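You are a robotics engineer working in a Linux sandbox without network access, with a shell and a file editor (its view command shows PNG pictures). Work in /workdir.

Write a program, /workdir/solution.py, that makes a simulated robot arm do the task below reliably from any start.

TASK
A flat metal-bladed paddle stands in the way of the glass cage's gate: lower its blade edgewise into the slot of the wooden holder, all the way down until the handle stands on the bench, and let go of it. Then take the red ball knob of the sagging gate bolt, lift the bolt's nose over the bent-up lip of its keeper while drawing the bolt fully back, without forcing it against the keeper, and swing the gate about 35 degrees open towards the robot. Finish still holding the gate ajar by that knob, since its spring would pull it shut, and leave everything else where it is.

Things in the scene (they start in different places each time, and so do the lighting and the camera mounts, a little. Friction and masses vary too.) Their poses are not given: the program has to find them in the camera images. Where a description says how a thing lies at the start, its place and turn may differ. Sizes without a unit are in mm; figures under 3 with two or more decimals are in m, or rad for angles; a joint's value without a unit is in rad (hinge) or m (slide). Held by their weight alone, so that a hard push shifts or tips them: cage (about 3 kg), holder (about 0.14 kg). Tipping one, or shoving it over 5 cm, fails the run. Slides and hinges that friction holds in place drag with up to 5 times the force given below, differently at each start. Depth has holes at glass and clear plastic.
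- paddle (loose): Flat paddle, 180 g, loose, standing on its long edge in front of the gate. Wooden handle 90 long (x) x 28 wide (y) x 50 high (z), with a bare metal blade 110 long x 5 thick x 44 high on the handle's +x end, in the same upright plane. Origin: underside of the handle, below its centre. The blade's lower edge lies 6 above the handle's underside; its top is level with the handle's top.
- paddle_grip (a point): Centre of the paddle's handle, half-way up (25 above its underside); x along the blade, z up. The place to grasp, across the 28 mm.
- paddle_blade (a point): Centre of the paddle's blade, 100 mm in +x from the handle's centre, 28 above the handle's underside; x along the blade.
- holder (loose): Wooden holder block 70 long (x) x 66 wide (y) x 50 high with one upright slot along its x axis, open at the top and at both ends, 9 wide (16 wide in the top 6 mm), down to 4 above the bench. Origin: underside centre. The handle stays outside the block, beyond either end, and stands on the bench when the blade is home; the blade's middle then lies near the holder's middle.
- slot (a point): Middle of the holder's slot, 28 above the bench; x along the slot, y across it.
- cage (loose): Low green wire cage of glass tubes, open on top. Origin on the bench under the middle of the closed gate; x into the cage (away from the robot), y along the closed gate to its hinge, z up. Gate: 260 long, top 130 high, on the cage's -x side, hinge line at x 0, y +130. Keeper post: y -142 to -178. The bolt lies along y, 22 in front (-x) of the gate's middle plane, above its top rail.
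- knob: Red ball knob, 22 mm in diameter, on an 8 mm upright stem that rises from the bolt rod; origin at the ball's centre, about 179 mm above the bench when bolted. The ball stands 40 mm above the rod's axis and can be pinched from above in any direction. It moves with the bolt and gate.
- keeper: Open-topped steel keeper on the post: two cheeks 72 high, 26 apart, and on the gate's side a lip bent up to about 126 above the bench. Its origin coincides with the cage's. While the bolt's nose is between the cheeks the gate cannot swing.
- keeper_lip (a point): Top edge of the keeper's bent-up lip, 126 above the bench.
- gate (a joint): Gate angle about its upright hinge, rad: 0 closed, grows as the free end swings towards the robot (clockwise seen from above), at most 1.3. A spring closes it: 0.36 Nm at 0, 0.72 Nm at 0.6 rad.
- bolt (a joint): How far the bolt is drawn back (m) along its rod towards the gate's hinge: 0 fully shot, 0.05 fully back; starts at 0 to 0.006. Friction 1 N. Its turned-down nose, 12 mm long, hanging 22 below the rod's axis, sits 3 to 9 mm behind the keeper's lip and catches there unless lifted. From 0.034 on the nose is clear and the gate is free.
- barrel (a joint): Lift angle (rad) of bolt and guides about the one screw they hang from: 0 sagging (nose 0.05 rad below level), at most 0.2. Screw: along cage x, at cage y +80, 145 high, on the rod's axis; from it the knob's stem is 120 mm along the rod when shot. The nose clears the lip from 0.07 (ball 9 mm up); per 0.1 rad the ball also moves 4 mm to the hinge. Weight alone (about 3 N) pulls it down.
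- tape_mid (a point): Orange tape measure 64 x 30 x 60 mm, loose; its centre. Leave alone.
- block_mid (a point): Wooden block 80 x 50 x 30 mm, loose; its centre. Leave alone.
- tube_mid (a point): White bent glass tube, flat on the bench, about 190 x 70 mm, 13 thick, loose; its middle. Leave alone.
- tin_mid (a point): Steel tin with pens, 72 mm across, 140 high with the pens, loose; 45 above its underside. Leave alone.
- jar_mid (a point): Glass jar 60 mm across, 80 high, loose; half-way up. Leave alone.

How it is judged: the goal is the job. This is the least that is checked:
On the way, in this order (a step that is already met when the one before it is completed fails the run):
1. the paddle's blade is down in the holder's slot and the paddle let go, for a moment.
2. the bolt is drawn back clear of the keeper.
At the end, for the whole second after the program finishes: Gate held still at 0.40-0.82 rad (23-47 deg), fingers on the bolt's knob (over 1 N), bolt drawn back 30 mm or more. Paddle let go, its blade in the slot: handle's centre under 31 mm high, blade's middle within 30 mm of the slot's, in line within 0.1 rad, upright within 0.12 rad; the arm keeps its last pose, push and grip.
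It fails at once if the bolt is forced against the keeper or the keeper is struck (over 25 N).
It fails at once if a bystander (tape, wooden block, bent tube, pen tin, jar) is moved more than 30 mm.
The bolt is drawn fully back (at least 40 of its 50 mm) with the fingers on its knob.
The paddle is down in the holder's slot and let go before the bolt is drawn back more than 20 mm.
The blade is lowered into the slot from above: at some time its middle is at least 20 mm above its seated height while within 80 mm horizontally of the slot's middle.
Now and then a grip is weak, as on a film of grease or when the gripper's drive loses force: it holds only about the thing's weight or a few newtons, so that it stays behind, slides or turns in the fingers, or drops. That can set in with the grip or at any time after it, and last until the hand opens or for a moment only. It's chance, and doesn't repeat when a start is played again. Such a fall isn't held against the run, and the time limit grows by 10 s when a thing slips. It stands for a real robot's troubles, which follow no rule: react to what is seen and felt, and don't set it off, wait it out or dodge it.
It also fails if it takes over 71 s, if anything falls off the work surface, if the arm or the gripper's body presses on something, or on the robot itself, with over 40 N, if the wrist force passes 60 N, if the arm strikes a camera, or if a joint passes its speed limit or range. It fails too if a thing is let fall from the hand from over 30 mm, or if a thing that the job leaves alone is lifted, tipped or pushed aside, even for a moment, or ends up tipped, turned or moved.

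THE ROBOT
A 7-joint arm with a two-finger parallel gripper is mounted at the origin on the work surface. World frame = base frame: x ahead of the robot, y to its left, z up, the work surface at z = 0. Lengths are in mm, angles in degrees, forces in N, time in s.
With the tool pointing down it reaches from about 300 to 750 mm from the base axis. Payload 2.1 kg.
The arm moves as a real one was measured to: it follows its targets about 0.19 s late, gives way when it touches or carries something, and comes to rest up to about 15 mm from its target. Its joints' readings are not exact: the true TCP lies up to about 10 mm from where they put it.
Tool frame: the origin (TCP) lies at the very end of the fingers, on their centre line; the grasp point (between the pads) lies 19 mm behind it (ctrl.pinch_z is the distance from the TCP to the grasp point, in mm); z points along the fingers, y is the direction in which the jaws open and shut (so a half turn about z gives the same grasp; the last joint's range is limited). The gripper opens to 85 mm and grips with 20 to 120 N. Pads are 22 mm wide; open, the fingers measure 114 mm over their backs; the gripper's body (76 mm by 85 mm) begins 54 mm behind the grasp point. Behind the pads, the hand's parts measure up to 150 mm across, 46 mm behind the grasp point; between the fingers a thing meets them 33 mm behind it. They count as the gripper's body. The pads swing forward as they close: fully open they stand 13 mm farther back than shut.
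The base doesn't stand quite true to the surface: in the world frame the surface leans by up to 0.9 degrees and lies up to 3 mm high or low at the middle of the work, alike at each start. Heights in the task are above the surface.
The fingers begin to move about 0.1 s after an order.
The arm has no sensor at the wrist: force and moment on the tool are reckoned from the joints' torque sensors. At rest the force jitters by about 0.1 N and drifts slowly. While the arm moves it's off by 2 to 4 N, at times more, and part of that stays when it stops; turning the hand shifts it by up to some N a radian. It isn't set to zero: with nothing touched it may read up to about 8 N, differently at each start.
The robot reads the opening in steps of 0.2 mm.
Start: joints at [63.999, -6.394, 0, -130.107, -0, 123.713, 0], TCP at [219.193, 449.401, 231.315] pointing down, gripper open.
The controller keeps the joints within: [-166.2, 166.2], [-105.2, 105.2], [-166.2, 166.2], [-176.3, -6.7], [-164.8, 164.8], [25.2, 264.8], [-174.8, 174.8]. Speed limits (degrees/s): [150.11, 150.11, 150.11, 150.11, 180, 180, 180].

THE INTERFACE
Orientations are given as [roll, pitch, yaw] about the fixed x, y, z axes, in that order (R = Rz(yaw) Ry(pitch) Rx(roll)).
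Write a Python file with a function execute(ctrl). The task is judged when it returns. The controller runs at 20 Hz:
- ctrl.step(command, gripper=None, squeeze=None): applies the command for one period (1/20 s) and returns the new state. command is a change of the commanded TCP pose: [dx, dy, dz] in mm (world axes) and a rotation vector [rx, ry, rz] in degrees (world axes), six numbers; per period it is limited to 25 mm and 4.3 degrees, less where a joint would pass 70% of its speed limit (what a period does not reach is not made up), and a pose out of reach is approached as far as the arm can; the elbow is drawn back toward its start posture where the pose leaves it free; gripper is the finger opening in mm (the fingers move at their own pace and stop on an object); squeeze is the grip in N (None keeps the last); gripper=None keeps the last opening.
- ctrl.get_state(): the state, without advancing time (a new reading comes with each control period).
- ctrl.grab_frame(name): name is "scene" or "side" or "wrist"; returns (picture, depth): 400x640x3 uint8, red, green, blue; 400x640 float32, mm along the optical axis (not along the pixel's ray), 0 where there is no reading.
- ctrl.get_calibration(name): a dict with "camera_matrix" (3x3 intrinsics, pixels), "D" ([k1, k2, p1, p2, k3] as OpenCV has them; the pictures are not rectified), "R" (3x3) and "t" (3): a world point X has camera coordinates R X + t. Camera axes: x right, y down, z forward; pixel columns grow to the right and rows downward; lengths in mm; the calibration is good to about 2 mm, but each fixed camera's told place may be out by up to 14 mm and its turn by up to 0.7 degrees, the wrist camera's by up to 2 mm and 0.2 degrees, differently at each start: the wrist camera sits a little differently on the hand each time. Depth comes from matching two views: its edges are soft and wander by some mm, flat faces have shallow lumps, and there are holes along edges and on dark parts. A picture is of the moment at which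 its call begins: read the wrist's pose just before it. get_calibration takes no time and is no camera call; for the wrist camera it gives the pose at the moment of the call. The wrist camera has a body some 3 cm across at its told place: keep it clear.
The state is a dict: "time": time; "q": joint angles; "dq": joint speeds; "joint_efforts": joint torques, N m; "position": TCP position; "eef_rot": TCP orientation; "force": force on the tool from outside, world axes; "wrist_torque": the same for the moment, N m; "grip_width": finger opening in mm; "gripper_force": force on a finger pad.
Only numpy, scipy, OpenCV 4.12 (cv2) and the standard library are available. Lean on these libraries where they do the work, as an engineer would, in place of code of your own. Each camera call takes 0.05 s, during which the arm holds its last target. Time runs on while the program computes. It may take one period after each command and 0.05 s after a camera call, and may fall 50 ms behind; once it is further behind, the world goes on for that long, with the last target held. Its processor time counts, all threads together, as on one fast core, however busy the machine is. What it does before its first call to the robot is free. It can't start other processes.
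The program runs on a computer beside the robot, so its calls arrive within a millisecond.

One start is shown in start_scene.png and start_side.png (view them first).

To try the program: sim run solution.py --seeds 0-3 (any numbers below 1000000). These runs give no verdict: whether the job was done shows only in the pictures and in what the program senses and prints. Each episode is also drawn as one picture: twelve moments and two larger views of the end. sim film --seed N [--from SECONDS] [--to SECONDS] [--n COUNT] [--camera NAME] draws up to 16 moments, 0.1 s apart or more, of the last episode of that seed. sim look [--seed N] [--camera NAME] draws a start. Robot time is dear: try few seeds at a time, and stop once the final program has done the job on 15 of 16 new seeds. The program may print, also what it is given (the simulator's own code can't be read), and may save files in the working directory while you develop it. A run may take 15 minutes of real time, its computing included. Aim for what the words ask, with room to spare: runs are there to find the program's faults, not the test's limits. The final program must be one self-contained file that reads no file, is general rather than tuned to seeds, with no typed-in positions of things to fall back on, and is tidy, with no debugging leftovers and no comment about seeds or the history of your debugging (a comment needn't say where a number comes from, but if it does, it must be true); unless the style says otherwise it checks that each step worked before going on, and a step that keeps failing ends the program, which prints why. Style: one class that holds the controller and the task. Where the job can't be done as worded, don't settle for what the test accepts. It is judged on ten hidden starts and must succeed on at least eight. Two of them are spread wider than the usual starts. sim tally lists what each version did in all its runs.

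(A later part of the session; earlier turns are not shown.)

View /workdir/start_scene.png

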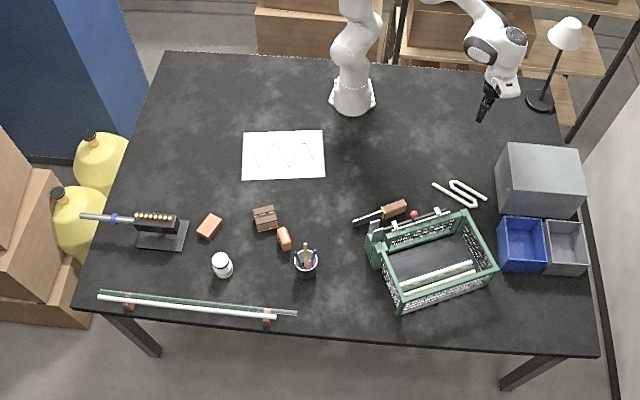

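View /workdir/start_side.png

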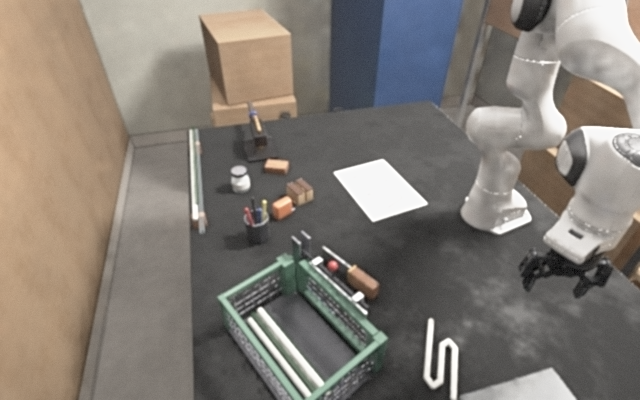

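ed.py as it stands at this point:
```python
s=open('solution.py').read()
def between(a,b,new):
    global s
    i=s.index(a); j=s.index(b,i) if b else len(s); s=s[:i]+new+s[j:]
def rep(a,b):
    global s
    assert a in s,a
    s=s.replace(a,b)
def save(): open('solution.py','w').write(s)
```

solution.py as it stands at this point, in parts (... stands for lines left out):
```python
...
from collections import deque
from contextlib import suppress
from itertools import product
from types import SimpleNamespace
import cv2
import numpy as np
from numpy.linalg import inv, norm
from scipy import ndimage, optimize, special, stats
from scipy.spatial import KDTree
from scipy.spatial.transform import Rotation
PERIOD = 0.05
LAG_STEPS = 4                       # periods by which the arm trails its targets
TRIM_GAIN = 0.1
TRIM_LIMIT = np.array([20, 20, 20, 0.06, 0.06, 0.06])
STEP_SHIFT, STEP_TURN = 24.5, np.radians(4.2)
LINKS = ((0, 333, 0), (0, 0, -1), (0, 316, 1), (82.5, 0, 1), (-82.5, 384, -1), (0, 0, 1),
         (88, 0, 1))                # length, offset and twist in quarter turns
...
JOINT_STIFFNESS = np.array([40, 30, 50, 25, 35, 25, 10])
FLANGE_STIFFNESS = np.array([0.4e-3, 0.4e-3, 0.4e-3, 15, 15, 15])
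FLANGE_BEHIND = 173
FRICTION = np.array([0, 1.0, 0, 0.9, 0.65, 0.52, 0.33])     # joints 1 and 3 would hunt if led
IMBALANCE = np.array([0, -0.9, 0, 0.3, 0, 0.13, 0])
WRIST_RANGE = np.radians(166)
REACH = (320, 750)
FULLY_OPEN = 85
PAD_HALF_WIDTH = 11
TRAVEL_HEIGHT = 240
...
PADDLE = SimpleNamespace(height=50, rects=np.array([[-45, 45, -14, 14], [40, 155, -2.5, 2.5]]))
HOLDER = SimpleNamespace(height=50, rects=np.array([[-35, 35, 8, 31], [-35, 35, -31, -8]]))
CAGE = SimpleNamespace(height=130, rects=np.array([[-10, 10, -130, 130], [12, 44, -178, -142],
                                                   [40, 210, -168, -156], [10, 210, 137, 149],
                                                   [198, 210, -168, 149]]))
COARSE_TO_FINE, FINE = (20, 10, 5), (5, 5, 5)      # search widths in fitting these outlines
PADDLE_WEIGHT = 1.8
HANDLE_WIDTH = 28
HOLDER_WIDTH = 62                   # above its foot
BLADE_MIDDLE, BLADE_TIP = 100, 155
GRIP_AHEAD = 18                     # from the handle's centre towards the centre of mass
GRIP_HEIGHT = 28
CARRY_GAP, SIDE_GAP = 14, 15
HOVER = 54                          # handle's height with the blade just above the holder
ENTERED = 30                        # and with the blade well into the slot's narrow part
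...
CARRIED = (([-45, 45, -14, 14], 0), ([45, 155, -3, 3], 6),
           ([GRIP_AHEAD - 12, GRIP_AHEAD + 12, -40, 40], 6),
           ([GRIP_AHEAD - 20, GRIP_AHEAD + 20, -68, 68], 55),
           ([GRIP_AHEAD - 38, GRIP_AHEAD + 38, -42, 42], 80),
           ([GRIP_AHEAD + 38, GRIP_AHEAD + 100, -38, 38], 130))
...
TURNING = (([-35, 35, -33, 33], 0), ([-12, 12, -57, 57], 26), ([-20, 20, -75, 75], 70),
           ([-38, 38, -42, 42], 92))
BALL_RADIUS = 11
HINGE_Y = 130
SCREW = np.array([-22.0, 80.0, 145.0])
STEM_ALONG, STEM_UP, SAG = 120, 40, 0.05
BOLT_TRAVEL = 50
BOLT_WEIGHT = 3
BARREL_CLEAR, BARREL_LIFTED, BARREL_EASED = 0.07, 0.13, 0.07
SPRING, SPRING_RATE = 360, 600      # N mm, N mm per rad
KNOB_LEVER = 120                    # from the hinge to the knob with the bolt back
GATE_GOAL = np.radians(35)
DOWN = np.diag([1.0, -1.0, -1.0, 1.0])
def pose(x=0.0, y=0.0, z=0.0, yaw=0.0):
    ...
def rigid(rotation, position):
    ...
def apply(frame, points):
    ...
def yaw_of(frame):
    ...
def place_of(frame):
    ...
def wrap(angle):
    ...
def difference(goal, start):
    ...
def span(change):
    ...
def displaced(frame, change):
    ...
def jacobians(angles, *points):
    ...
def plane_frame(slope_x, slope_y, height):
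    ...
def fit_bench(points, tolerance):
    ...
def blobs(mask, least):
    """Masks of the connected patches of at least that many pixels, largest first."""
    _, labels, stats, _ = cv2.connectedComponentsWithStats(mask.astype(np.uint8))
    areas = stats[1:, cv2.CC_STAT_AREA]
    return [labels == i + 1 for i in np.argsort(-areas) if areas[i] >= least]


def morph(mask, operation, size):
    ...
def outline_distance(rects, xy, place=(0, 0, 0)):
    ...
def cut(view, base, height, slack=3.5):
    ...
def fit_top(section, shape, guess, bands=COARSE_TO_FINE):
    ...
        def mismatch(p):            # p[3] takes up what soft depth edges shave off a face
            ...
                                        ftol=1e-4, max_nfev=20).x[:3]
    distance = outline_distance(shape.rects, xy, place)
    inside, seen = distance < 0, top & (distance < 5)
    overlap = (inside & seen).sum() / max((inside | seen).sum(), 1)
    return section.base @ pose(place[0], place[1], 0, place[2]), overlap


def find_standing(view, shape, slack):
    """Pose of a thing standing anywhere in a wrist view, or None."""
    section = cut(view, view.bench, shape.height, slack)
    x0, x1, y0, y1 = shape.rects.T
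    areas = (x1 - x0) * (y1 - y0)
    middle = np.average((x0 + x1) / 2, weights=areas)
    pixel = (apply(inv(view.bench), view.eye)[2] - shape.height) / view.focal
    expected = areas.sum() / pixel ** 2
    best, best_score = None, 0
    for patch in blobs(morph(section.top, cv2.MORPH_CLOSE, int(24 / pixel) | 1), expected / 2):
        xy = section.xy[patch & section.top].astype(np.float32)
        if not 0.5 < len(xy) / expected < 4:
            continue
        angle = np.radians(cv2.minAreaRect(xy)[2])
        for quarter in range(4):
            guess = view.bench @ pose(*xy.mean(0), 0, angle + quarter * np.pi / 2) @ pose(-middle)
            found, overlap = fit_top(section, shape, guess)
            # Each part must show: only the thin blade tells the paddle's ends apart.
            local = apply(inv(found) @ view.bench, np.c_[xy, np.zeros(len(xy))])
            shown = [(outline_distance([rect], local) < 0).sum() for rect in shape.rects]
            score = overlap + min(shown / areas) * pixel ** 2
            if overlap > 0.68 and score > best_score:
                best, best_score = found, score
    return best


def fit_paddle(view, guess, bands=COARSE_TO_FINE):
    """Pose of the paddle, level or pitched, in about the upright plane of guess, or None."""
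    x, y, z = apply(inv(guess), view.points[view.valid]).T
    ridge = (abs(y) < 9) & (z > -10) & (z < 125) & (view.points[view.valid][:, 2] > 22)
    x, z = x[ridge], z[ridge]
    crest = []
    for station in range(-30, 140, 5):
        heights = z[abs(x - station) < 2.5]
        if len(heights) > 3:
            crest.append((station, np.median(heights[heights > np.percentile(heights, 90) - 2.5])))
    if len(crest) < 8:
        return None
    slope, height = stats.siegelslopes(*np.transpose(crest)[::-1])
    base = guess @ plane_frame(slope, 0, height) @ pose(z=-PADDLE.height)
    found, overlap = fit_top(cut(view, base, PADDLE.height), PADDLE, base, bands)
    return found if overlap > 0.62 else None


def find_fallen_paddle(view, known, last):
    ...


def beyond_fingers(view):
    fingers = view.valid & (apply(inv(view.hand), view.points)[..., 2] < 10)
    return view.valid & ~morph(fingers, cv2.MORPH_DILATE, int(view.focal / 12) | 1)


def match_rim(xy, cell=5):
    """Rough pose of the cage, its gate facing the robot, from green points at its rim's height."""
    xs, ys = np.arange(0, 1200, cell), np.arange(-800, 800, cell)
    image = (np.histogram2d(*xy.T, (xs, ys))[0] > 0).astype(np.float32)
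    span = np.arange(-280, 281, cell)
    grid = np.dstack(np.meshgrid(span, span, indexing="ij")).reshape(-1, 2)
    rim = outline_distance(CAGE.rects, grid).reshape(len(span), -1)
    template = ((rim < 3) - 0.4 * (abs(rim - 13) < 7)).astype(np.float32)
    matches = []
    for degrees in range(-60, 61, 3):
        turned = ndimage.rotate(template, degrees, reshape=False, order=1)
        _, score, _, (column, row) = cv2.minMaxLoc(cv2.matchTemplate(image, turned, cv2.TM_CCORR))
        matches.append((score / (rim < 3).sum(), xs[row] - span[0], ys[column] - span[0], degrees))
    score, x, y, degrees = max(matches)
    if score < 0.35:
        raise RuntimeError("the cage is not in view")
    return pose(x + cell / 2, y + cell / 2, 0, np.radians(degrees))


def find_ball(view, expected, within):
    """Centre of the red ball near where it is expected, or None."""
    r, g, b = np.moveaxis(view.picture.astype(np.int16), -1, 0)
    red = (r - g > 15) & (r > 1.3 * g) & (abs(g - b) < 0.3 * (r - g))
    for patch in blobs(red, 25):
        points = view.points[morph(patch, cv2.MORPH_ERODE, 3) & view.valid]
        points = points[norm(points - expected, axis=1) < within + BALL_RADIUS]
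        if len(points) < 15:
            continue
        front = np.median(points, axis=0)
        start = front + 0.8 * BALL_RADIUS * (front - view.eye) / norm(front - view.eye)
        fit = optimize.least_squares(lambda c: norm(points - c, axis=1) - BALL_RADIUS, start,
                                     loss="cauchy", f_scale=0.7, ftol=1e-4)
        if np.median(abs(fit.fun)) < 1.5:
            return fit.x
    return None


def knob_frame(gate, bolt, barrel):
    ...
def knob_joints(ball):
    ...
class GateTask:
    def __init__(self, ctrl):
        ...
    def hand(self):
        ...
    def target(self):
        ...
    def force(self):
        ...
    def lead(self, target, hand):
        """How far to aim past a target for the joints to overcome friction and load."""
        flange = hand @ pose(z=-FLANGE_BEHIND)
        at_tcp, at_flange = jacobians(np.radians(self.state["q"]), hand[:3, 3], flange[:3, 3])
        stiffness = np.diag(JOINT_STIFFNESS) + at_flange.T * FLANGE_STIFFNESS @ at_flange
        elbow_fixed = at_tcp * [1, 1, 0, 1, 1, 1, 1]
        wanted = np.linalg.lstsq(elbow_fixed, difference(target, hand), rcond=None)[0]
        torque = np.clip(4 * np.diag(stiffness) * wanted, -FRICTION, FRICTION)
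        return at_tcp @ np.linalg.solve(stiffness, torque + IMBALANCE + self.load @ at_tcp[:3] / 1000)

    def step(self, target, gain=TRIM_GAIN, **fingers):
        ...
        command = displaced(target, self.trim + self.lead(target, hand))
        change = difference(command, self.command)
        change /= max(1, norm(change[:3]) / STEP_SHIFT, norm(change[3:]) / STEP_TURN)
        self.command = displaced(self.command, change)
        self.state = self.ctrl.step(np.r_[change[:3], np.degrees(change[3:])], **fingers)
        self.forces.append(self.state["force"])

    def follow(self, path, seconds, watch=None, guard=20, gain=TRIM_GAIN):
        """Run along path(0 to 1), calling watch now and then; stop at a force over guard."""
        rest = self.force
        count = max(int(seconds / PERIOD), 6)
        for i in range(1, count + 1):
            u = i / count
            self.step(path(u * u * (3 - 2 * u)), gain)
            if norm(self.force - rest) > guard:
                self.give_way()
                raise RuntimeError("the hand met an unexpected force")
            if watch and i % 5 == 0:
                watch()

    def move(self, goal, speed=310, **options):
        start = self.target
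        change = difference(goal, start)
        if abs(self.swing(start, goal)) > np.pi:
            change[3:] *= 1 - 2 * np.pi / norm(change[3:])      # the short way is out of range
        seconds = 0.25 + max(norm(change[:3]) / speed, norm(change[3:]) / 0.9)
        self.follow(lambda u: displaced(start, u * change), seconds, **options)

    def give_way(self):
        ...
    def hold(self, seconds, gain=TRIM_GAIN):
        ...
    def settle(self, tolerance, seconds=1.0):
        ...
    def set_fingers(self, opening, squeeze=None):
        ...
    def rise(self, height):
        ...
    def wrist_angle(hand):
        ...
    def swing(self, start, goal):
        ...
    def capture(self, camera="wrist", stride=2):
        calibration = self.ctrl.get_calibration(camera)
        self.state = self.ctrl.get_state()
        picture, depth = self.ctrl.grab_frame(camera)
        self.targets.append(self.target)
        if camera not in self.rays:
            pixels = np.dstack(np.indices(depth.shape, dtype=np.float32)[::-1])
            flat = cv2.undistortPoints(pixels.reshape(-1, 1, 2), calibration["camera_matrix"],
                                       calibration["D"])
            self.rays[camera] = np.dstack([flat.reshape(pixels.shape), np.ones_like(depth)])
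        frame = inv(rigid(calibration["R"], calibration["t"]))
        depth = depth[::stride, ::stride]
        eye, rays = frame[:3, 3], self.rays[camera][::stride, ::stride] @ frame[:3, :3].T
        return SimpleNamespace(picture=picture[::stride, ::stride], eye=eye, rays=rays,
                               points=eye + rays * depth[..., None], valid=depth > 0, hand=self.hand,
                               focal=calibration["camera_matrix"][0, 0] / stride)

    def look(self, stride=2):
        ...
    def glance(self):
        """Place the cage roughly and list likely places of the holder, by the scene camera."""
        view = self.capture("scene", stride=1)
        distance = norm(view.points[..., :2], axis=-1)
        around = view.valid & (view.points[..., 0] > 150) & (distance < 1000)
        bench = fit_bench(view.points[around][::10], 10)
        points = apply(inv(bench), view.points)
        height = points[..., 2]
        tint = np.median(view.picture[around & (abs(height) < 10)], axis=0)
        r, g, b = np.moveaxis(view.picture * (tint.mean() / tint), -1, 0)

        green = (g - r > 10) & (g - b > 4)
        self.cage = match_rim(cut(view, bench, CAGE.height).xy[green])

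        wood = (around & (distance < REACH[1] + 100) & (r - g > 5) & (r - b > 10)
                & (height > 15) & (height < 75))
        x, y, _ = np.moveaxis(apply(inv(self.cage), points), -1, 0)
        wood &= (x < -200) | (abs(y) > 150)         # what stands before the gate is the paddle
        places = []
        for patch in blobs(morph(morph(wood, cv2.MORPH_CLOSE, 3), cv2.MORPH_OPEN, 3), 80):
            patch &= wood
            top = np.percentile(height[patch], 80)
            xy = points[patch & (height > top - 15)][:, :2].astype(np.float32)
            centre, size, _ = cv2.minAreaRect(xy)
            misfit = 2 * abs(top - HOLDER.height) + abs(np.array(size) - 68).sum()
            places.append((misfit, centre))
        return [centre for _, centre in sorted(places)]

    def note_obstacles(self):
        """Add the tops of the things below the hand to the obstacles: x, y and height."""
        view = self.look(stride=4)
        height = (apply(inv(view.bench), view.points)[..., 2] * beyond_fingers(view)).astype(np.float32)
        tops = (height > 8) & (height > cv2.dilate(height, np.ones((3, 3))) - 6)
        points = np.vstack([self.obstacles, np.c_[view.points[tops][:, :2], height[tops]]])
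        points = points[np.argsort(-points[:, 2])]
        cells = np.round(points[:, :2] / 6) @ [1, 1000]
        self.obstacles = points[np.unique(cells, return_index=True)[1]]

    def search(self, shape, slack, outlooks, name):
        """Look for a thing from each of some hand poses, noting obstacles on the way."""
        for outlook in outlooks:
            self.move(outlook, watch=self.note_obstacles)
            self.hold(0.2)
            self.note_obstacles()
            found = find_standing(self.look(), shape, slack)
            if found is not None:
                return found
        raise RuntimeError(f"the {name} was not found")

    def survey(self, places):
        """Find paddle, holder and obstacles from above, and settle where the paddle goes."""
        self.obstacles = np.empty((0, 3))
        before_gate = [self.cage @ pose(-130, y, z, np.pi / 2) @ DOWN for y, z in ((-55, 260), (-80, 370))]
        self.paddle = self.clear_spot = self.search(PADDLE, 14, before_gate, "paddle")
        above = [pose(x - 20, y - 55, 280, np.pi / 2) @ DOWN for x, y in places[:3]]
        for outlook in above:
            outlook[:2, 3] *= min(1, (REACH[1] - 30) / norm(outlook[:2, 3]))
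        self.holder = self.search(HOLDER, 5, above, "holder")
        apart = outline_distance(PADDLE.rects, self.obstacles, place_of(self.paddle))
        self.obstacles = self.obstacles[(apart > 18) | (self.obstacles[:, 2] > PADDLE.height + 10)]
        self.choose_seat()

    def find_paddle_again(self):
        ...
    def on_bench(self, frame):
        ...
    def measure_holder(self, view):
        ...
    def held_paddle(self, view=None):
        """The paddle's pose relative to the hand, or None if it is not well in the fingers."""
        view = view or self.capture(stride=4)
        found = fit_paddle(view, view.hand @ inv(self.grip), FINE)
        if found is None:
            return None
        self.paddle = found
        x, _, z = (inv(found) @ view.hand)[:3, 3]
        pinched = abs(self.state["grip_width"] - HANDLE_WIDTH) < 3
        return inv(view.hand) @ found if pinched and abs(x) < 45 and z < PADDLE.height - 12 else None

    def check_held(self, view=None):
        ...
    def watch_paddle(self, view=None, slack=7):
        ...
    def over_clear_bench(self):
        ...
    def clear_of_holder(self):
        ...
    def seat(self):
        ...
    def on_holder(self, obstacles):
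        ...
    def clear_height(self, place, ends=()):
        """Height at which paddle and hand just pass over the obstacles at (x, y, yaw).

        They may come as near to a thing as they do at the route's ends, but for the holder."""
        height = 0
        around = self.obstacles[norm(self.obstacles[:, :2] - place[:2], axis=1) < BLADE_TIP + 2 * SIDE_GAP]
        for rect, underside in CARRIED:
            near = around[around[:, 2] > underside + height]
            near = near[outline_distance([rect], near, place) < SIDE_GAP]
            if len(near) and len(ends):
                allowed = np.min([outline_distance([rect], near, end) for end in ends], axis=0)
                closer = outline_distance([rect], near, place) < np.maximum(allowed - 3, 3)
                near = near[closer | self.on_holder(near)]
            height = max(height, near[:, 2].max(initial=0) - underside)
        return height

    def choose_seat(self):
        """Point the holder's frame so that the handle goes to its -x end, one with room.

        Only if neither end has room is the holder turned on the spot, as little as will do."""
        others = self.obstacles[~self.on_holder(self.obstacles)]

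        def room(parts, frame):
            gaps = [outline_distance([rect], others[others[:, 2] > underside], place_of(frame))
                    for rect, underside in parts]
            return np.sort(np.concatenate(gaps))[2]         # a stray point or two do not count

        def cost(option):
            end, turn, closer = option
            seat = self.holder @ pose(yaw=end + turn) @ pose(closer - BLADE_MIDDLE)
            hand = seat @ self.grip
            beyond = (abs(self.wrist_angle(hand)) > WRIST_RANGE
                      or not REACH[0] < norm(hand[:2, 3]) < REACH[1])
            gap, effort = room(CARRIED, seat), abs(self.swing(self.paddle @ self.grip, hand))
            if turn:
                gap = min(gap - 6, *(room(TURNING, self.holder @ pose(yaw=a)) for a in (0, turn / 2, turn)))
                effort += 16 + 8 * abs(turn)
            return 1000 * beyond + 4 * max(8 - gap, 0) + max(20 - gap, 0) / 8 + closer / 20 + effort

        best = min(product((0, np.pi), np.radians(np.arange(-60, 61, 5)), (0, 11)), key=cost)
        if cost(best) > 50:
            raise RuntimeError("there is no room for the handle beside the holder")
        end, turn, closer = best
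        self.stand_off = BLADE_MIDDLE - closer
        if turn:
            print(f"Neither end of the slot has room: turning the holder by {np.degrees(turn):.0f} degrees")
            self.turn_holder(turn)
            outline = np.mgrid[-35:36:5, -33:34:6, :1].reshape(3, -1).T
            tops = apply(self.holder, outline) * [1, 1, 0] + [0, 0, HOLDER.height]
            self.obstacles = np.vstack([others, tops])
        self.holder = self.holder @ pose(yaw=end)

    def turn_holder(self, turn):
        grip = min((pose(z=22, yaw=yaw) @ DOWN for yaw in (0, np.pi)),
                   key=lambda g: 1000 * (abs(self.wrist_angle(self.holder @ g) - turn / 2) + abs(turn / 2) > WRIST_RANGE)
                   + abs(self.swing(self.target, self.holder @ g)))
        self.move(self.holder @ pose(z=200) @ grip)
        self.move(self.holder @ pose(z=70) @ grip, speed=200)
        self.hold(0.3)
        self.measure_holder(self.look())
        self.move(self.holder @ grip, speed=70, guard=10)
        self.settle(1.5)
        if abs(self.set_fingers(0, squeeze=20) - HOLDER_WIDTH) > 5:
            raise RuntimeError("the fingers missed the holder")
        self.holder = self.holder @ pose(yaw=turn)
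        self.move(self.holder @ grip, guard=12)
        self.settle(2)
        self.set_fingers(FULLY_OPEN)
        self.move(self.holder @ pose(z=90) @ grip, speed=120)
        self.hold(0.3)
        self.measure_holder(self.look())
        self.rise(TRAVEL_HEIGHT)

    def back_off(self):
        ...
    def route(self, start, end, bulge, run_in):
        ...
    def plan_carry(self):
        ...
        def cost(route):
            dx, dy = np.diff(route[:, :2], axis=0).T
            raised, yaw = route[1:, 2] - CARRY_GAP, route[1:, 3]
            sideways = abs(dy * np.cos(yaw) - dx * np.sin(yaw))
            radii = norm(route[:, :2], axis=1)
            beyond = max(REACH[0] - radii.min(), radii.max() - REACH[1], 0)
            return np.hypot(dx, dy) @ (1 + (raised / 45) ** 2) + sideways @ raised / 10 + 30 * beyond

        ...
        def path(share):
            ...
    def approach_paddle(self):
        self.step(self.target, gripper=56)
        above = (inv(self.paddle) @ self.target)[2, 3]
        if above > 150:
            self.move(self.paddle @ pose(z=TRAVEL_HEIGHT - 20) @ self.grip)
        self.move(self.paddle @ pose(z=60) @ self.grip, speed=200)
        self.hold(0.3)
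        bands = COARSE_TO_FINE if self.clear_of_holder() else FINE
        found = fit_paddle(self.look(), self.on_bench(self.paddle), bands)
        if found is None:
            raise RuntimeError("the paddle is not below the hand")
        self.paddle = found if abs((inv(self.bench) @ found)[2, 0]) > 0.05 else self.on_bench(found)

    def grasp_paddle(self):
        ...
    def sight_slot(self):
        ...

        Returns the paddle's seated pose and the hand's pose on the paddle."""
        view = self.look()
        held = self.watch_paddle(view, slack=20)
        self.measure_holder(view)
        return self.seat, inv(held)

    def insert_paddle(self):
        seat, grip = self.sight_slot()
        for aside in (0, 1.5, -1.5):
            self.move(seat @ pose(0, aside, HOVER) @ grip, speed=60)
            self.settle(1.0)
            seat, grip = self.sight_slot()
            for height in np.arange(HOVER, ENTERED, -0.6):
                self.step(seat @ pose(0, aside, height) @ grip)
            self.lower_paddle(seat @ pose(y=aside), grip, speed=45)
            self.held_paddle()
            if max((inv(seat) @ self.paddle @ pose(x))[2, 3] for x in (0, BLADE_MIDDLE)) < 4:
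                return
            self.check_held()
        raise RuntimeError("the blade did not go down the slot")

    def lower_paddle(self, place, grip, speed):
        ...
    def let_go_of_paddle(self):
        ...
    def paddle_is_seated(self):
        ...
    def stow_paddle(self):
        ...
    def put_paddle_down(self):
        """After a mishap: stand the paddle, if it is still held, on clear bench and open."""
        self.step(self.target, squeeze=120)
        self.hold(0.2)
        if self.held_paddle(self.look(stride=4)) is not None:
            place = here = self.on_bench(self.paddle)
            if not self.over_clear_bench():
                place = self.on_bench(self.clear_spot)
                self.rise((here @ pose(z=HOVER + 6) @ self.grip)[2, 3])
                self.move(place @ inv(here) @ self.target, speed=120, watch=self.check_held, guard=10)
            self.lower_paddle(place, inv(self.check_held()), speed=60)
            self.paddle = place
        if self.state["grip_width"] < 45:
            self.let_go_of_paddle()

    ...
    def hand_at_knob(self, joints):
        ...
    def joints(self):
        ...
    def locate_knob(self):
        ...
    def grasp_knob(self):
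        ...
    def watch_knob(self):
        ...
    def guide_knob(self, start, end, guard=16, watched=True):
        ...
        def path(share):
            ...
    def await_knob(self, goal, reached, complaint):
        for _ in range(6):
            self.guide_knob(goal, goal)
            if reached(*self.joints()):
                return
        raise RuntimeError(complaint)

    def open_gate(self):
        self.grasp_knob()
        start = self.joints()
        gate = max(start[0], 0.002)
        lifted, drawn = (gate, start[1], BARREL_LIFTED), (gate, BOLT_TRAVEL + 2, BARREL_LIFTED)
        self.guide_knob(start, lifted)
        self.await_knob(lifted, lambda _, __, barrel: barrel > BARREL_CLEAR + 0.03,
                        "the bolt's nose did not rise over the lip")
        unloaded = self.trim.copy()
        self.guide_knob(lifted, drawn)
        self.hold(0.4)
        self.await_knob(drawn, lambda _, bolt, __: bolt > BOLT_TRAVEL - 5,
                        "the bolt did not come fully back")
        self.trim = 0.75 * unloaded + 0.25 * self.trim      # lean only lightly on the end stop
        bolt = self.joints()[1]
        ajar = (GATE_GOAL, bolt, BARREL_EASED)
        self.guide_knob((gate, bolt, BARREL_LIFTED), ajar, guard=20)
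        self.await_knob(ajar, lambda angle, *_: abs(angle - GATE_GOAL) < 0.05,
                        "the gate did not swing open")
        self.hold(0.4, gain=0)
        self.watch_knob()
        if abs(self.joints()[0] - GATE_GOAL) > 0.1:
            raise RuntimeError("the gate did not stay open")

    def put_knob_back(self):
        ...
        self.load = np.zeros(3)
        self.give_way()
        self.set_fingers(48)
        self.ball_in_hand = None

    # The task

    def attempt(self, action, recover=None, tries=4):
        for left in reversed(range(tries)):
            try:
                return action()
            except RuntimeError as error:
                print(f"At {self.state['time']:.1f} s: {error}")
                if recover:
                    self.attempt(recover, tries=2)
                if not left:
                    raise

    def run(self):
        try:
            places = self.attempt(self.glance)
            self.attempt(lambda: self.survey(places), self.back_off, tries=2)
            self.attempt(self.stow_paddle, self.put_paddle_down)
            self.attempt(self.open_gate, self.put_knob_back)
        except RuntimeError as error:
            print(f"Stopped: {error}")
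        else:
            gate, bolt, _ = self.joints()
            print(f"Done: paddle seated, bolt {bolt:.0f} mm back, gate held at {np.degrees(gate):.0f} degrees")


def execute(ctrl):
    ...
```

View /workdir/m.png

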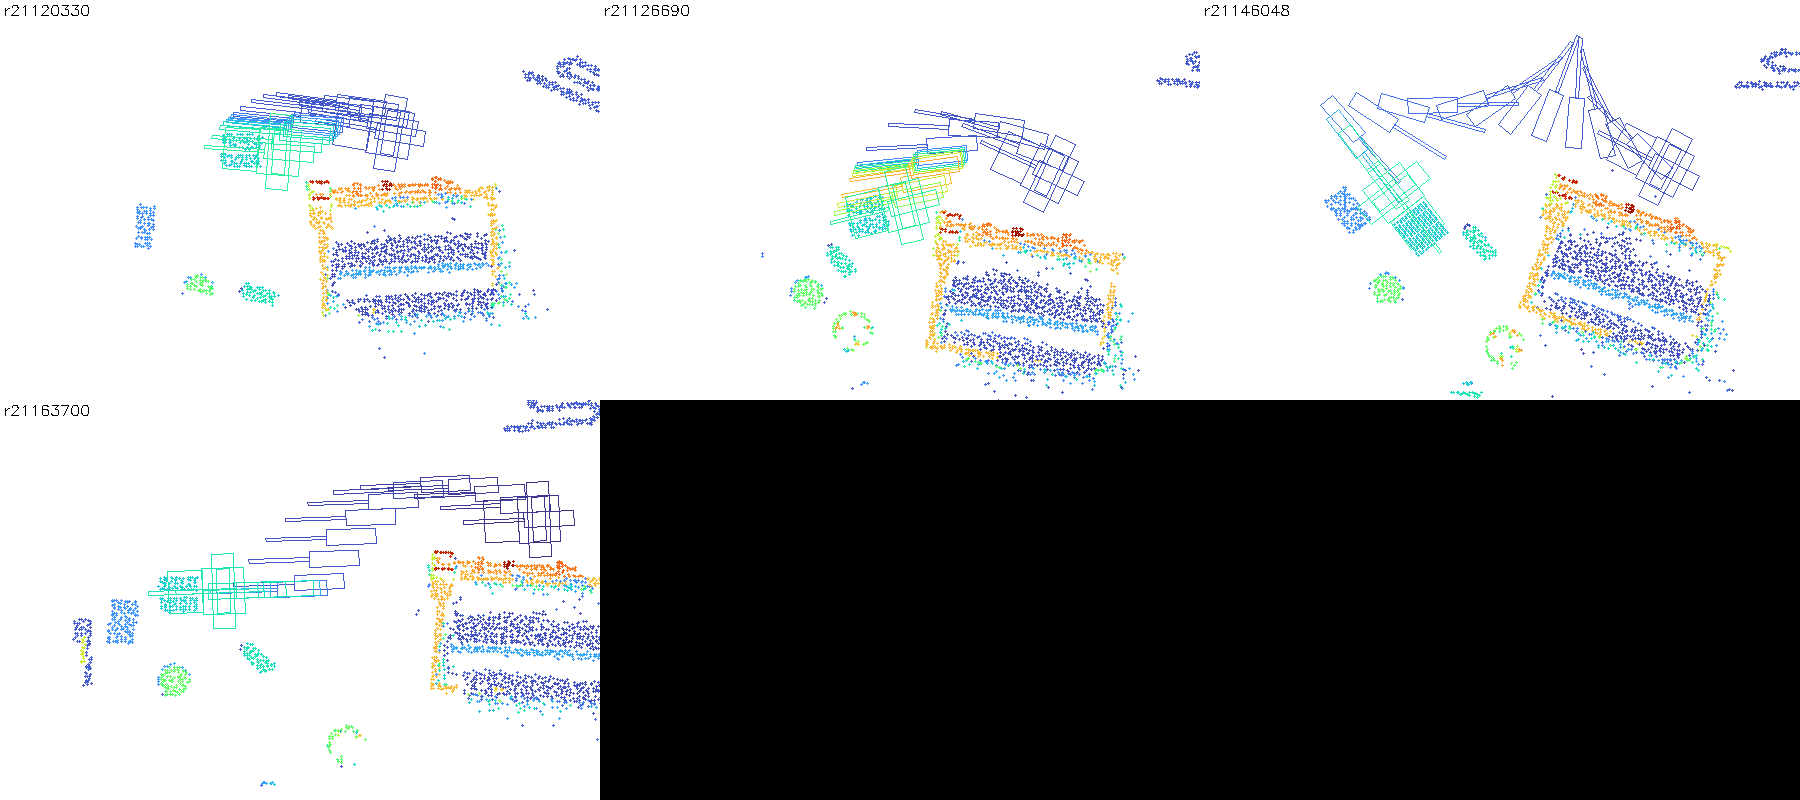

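```bash
cd /workdir; python3 - <<'E'
from ed import *
between("def match_rim","def find_ball","")
between("def find_standing","def fit_paddle",'''def match_outline(xy, shape, cell, turns):
    """Rough pose, and share covered, of the top face that best explains some points.

    The search runs over a grid of the given cell size and over turns in degrees."""
    if len(xy) < 50:
        return np.eye(4), 0.0
    reach = cell * np.ceil(np.hypot(*abs(shape.rects).reshape(-1, 2, 2).max((0, 2))) / cell + 5)
    xs, ys = (np.arange(low - reach, high + reach + 2 * cell, cell)
              for low, high in zip(xy.min(0), xy.max(0)))
    image = (np.histogram2d(*xy.T, (xs, ys))[0] > 0).astype(np.float32)
    grid = np.mgrid[-reach:reach + 1:cell, -reach:reach + 1:cell]
    distance = outline_distance(shape.rects, grid.reshape(2, -1).T).reshape(grid[0].shape) / cell
    face, surround = distance < 0.6, abs(distance - 3) < 1.3
    template = (face - 0.5 * surround).astype(np.float32) / np.float32(face.sum())
    matches = []
    for turn in turns:
        scores = cv2.matchTemplate(image, ndimage.rotate(template, turn, reshape=False, order=1),
                                   cv2.TM_CCORR)
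        _, score, _, (column, row) = cv2.minMaxLoc(scores)
        matches.append((score, xs[row], ys[column], turn))
    score, x, y, turn = max(matches)
    return pose(x + reach + cell / 2, y + reach + cell / 2, 0, np.radians(turn)), score


def find_standing(view, shape, slack):
    """Pose of a thing standing anywhere in a wrist view, or None."""
    section = cut(view, view.bench, shape.height, slack)
    guess, _ = match_outline(section.xy[section.top], shape, 4, range(0, 360, 3))
    found, overlap = fit_top(section, shape, view.bench @ guess, FINE)
    shown = (outline_distance(shape.rects, section.xy[section.top], place_of(guess)) < 2).sum()
    pixel = (apply(inv(view.bench), view.eye)[2] - shape.height) / view.focal
    area = np.diff(shape.rects.reshape(-1, 2, 2)).prod(axis=1).sum()
    return found if overlap > 0.68 and shown * pixel ** 2 > 0.55 * area else None


''')
rep("""        green = (g - r > 10) & (g - b > 4)
        self.cage = match_rim(cut(view, bench, CAGE.height).xy[green])
""","""        green = cut(view, bench, CAGE.height).xy[(g - r > 10) & (g - b > 4)]
        facing_robot = range(-60, 61, 3)
        self.cage, covered = match_outline(green[norm(green, axis=1) < 1200], CAGE, 5, facing_robot)
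        if covered < 0.35:
            raise RuntimeError("the cage is not in view")
""")
rep("""        x, y, _ = np.moveaxis(apply(inv(self.cage), points), -1, 0)
        wood &= (x < -200) | (abs(y) > 150)         # what stands before the gate is the paddle
""","")
between("        before_gate = [","        for outlook in above","""        before_gate = [self.cage @ pose(-130, y, z, np.pi / 2) @ DOWN
                       for y, z in ((-55, 260), (-80, 370))]
        # The thin blade reads too low in depth, hence the wide slack.
        self.paddle = self.clear_spot = self.search("paddle", PADDLE, before_gate, slack=14)
        places = sorted(places, key=lambda place: norm(place - self.paddle[:2, 3]) < 70)
        above = [pose(x - 20, y - 55, 280, np.pi / 2) @ DOWN for x, y in places[:4]]
""")
rep('self.search(HOLDER, 5, above, "holder")','self.search("holder", HOLDER, above, slack=5)')
rep("def search(self, shape, slack, outlooks, name)","def search(self, name, shape, outlooks, slack)")
rep("if abs(self.swing(start, goal)) > np.pi:","if abs(self.swing(start, goal) - change[5]) > np.pi:")
rep("""    _, labels, stats, _ = cv2""","""    _, labels, table, _ = cv2"""); rep("areas = stats[1:,","areas = table[1:,")
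rep("guard=20, gain=TRIM_GAIN):","guard=20):"); rep("(3 - 2 * u)), gain)","(3 - 2 * u)))")
rep("""        return at_tcp @ np.linalg.solve(stiffness, torque + IMBALANCE + self.load @ at_tcp[:3] / 1000)""","""        torque += IMBALANCE + self.load @ at_tcp[:3] / 1000
        return at_tcp @ np.linalg.solve(stiffness, torque)""")
rep("""valid=depth > 0, hand=self.hand,
                               focal""","""valid=depth > 0,
                               hand=self.hand, focal""")
rep("""        height = (apply(inv(view.bench), view.points)[..., 2] * beyond_fingers(view)).astype(np.float32)
""","""        height = apply(inv(view.bench), view.points)[..., 2] * beyond_fingers(view)
""")
rep("""        pinched = abs(self.state["grip_width"] - HANDLE_WIDTH) < 3
        return inv(view.hand) @ found if pinched and abs(x) < 45 and z < PADDLE.height - 12 else None
""","""        on_handle = abs(x) < 45 and z < PADDLE.height - 12
        return inv(view.hand) @ found if on_handle and self.pinching_handle() else None

    def pinching_handle(self):
        return abs(self.state["grip_width"] - HANDLE_WIDTH) < 3
""")
rep("""        around = self.obstacles[norm(self.obstacles[:, :2] - place[:2], axis=1) < BLADE_TIP + 2 * SIDE_GAP]
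""","""        apart = norm(self.obstacles[:, :2] - place[:2], axis=1)
        around = self.obstacles[apart < BLADE_TIP + 2 * SIDE_GAP]
""")
rep("""                gap = min(gap - 6, *(room(TURNING, self.holder @ pose(yaw=a)) for a in (0, turn / 2, turn)))
                effort += 16 + 8 * abs(turn)
""","""                gap = min(gap - 6, *(room(TURNING, self.holder @ pose(yaw=angle))
                                     for angle in (0, turn / 2, turn)))
                effort += 16 + 8 * abs(turn)
""")
rep("        best = min(product(","        # Either end, any turn of the holder, the handle centred or a little closer to it.\n        best = min(product(")
rep("the handle centred or a little closer to it","the blade centred or a little further in")
rep("""            print(f"Neither end of the slot has room: turning the holder by {np.degrees(turn):.0f} degrees")""","""            print(f"No room at either end: turning the holder by {np.degrees(turn):.0f} degrees")""")
between("        grip = min((pose(z=22","        self.move(self.holder @ pose(z=70)","""        def cost(grip):
            wrist = self.wrist_angle(self.holder @ grip)
            return (max(abs(wrist), abs(wrist - turn)) > WRIST_RANGE,
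                    abs(self.swing(self.target, self.holder @ grip)))

        grip = min((pose(z=22, yaw=yaw) @ DOWN for yaw in (0, np.pi)), key=cost)
        self.move(self.holder @ pose(z=TRAVEL_HEIGHT - 20) @ grip)
""")
rep("""            return np.hypot(dx, dy) @ (1 + (raised / 45) ** 2) + sideways @ raised / 10 + 30 * beyond""","""            return (np.hypot(dx, dy) @ (1 + (raised / 45) ** 2) + sideways @ raised / 10
                    + 30 * beyond)""")
rep("""                self.move(place @ inv(here) @ self.target, speed=120, watch=self.check_held, guard=10)
""","""                self.move(place @ inv(here) @ self.target, speed=120, watch=self.check_held,
                          guard=10)
""")
rep("""            self.paddle = place
""","""            self.paddle = place
        elif self.pinching_handle() and self.over_clear_bench():
            self.lower_paddle(self.on_bench(self.paddle), self.grip, speed=25)
""")
rep("""            print(f"Done: paddle seated, bolt {bolt:.0f} mm back, gate held at {np.degrees(gate):.0f} degrees")""","""            print(f"Done: paddle seated, bolt {bolt:.0f} mm back, "
                  f"gate held at {np.degrees(gate):.0f} degrees")""")
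rep("        self.paddle = found if abs((inv(self.bench) @ found)[2, 0]) > 0.05 else self.on_bench(found)","        leaning = abs((inv(self.bench) @ found)[2, 0]) > 0.05\n        self.paddle = found if leaning else self.on_bench(found)")
rep("    def insert_paddle(self):\n",'    def insert_paddle(self):\n        """Lower the blade into the slot; if it catches, lift it and try a little to the side."""\n')
rep("    def open_gate(self):\n",'    def open_gate(self):\n        """Lift the bolt, draw it to its end stop and swing the gate, checking each in turn."""\n')
rep("    def attempt(self, action, recover=None, tries=4):\n",'    def attempt(self, action, recover=None, tries=4):\n        """Run a step, recovering and repeating it if it fails; the last failure is passed on."""\n')
save()
E
cat > t5.py <<'E'
exec(open('pl.py').read().split('ims=[]')[0])
for n in [f[2:-4] for f in sorted(glob.glob('d/r*.pkl'))]:
    log,fr=load(n); c=F(fr); t=S.GateTask(c); print(n)
    for c.i,f in enumerate(fr):
        if 'glance' in f[4]: t.glance(); print(S.place_of(t.cage),S.place_of(log[-1][4]))
        elif 'search' in f[4] and (c.i%2 or 'note' not in f[4]):
            v=t.look(); t0=time.process_time(); r=[S.find_standing(v,s,k) for s,k in((S.PADDLE,14),(S.HOLDER,5))]
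            print('  ','note' in f[4],[None if x is None else S.place_of(x).round(2).tolist() for x in r],round(time.process_time()-t0,2))
E
OPENBLAS_NUM_THREADS=1 python3 t5.py; awk 'length>100' solution.py
```

```text
r21120330
[551.83  50.72   0.1 ] [562.72  44.61   0.08]
   True [None, None] 0.13
   True [None, None] 0.23
   True [[443.69, 33.41, -1.75], None] 0.16
   True [[445.07, 28.06, -1.74], None] 0.16
   False [[445.32, 27.34, -1.74], None] 0.12
   True [[444.47, 23.98, -1.75], None] 0.17
   True [None, [475.12, -261.99, -1.64]] 0.17
   False [None, [472.45, -264.43, -1.64]] 0.17
r21126690
[648.44 108.08  -0.16] [654.91  91.48  -0.15]
   True [None, None] 0.16
   True [None, None] 0.13
   True [[522.81, 140.77, -2.0], None] 0.13
   True [[523.5, 133.61, -2.01], None] 0.18
   False [[523.52, 133.42, -2.01], None] 0.17
   True [[522.64, 130.87, -2.0], None] 0.17
   True [None, [593.68, -214.97, -1.32]] 0.14
   True [None, [591.4, -218.05, -1.34]] 0.13
   False [None, [591.1, -218.37, -1.33]] 0.13
r21146048
[607.24 128.2   -0.31] [618.19 110.36  -0.33]
   True [None, None] 0.12
   True [[508.15, 170.5, -2.05], None] 0.15
   True [[512.43, 165.47, -2.06], None] 0.14
   True [[512.4, 161.82, -2.05], None] 0.13
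   False [[512.4, 161.68, -2.06], None] 0.14
   True [[512.8, 162.12, -2.06], None] 0.14
   True [[511.63, 155.88, -2.06], None] 0.13
   True [None, [619.29, -295.39, -1.69]] 0.18
   True [None, [616.15, -298.59, -1.69]] 0.14
   False [None, [616.13, -298.24, -1.69]] 0.19
r21163700
[509.01 264.21  -0.05] [528.89 267.15  -0.06]
   True [[411.26, 305.59, -1.52], None] 0.16
   True [[414.15, 302.56, -1.52], None] 0.16
   True [[415.68, 297.21, -1.52], None] 0.18
   False [[416.0, 298.14, -1.53], None] 0.13
   True [[415.98, 297.92, -1.53], None] 0.17
   True [None, None] 0.17
   True [None, None] 0.18
   True [None, [555.08, -376.41, -1.55]] 0.17
   True [None, [551.84, -377.15, -1.53]] 0.12
   False [None, [550.65, -376.87, -1.54]] 0.16
```

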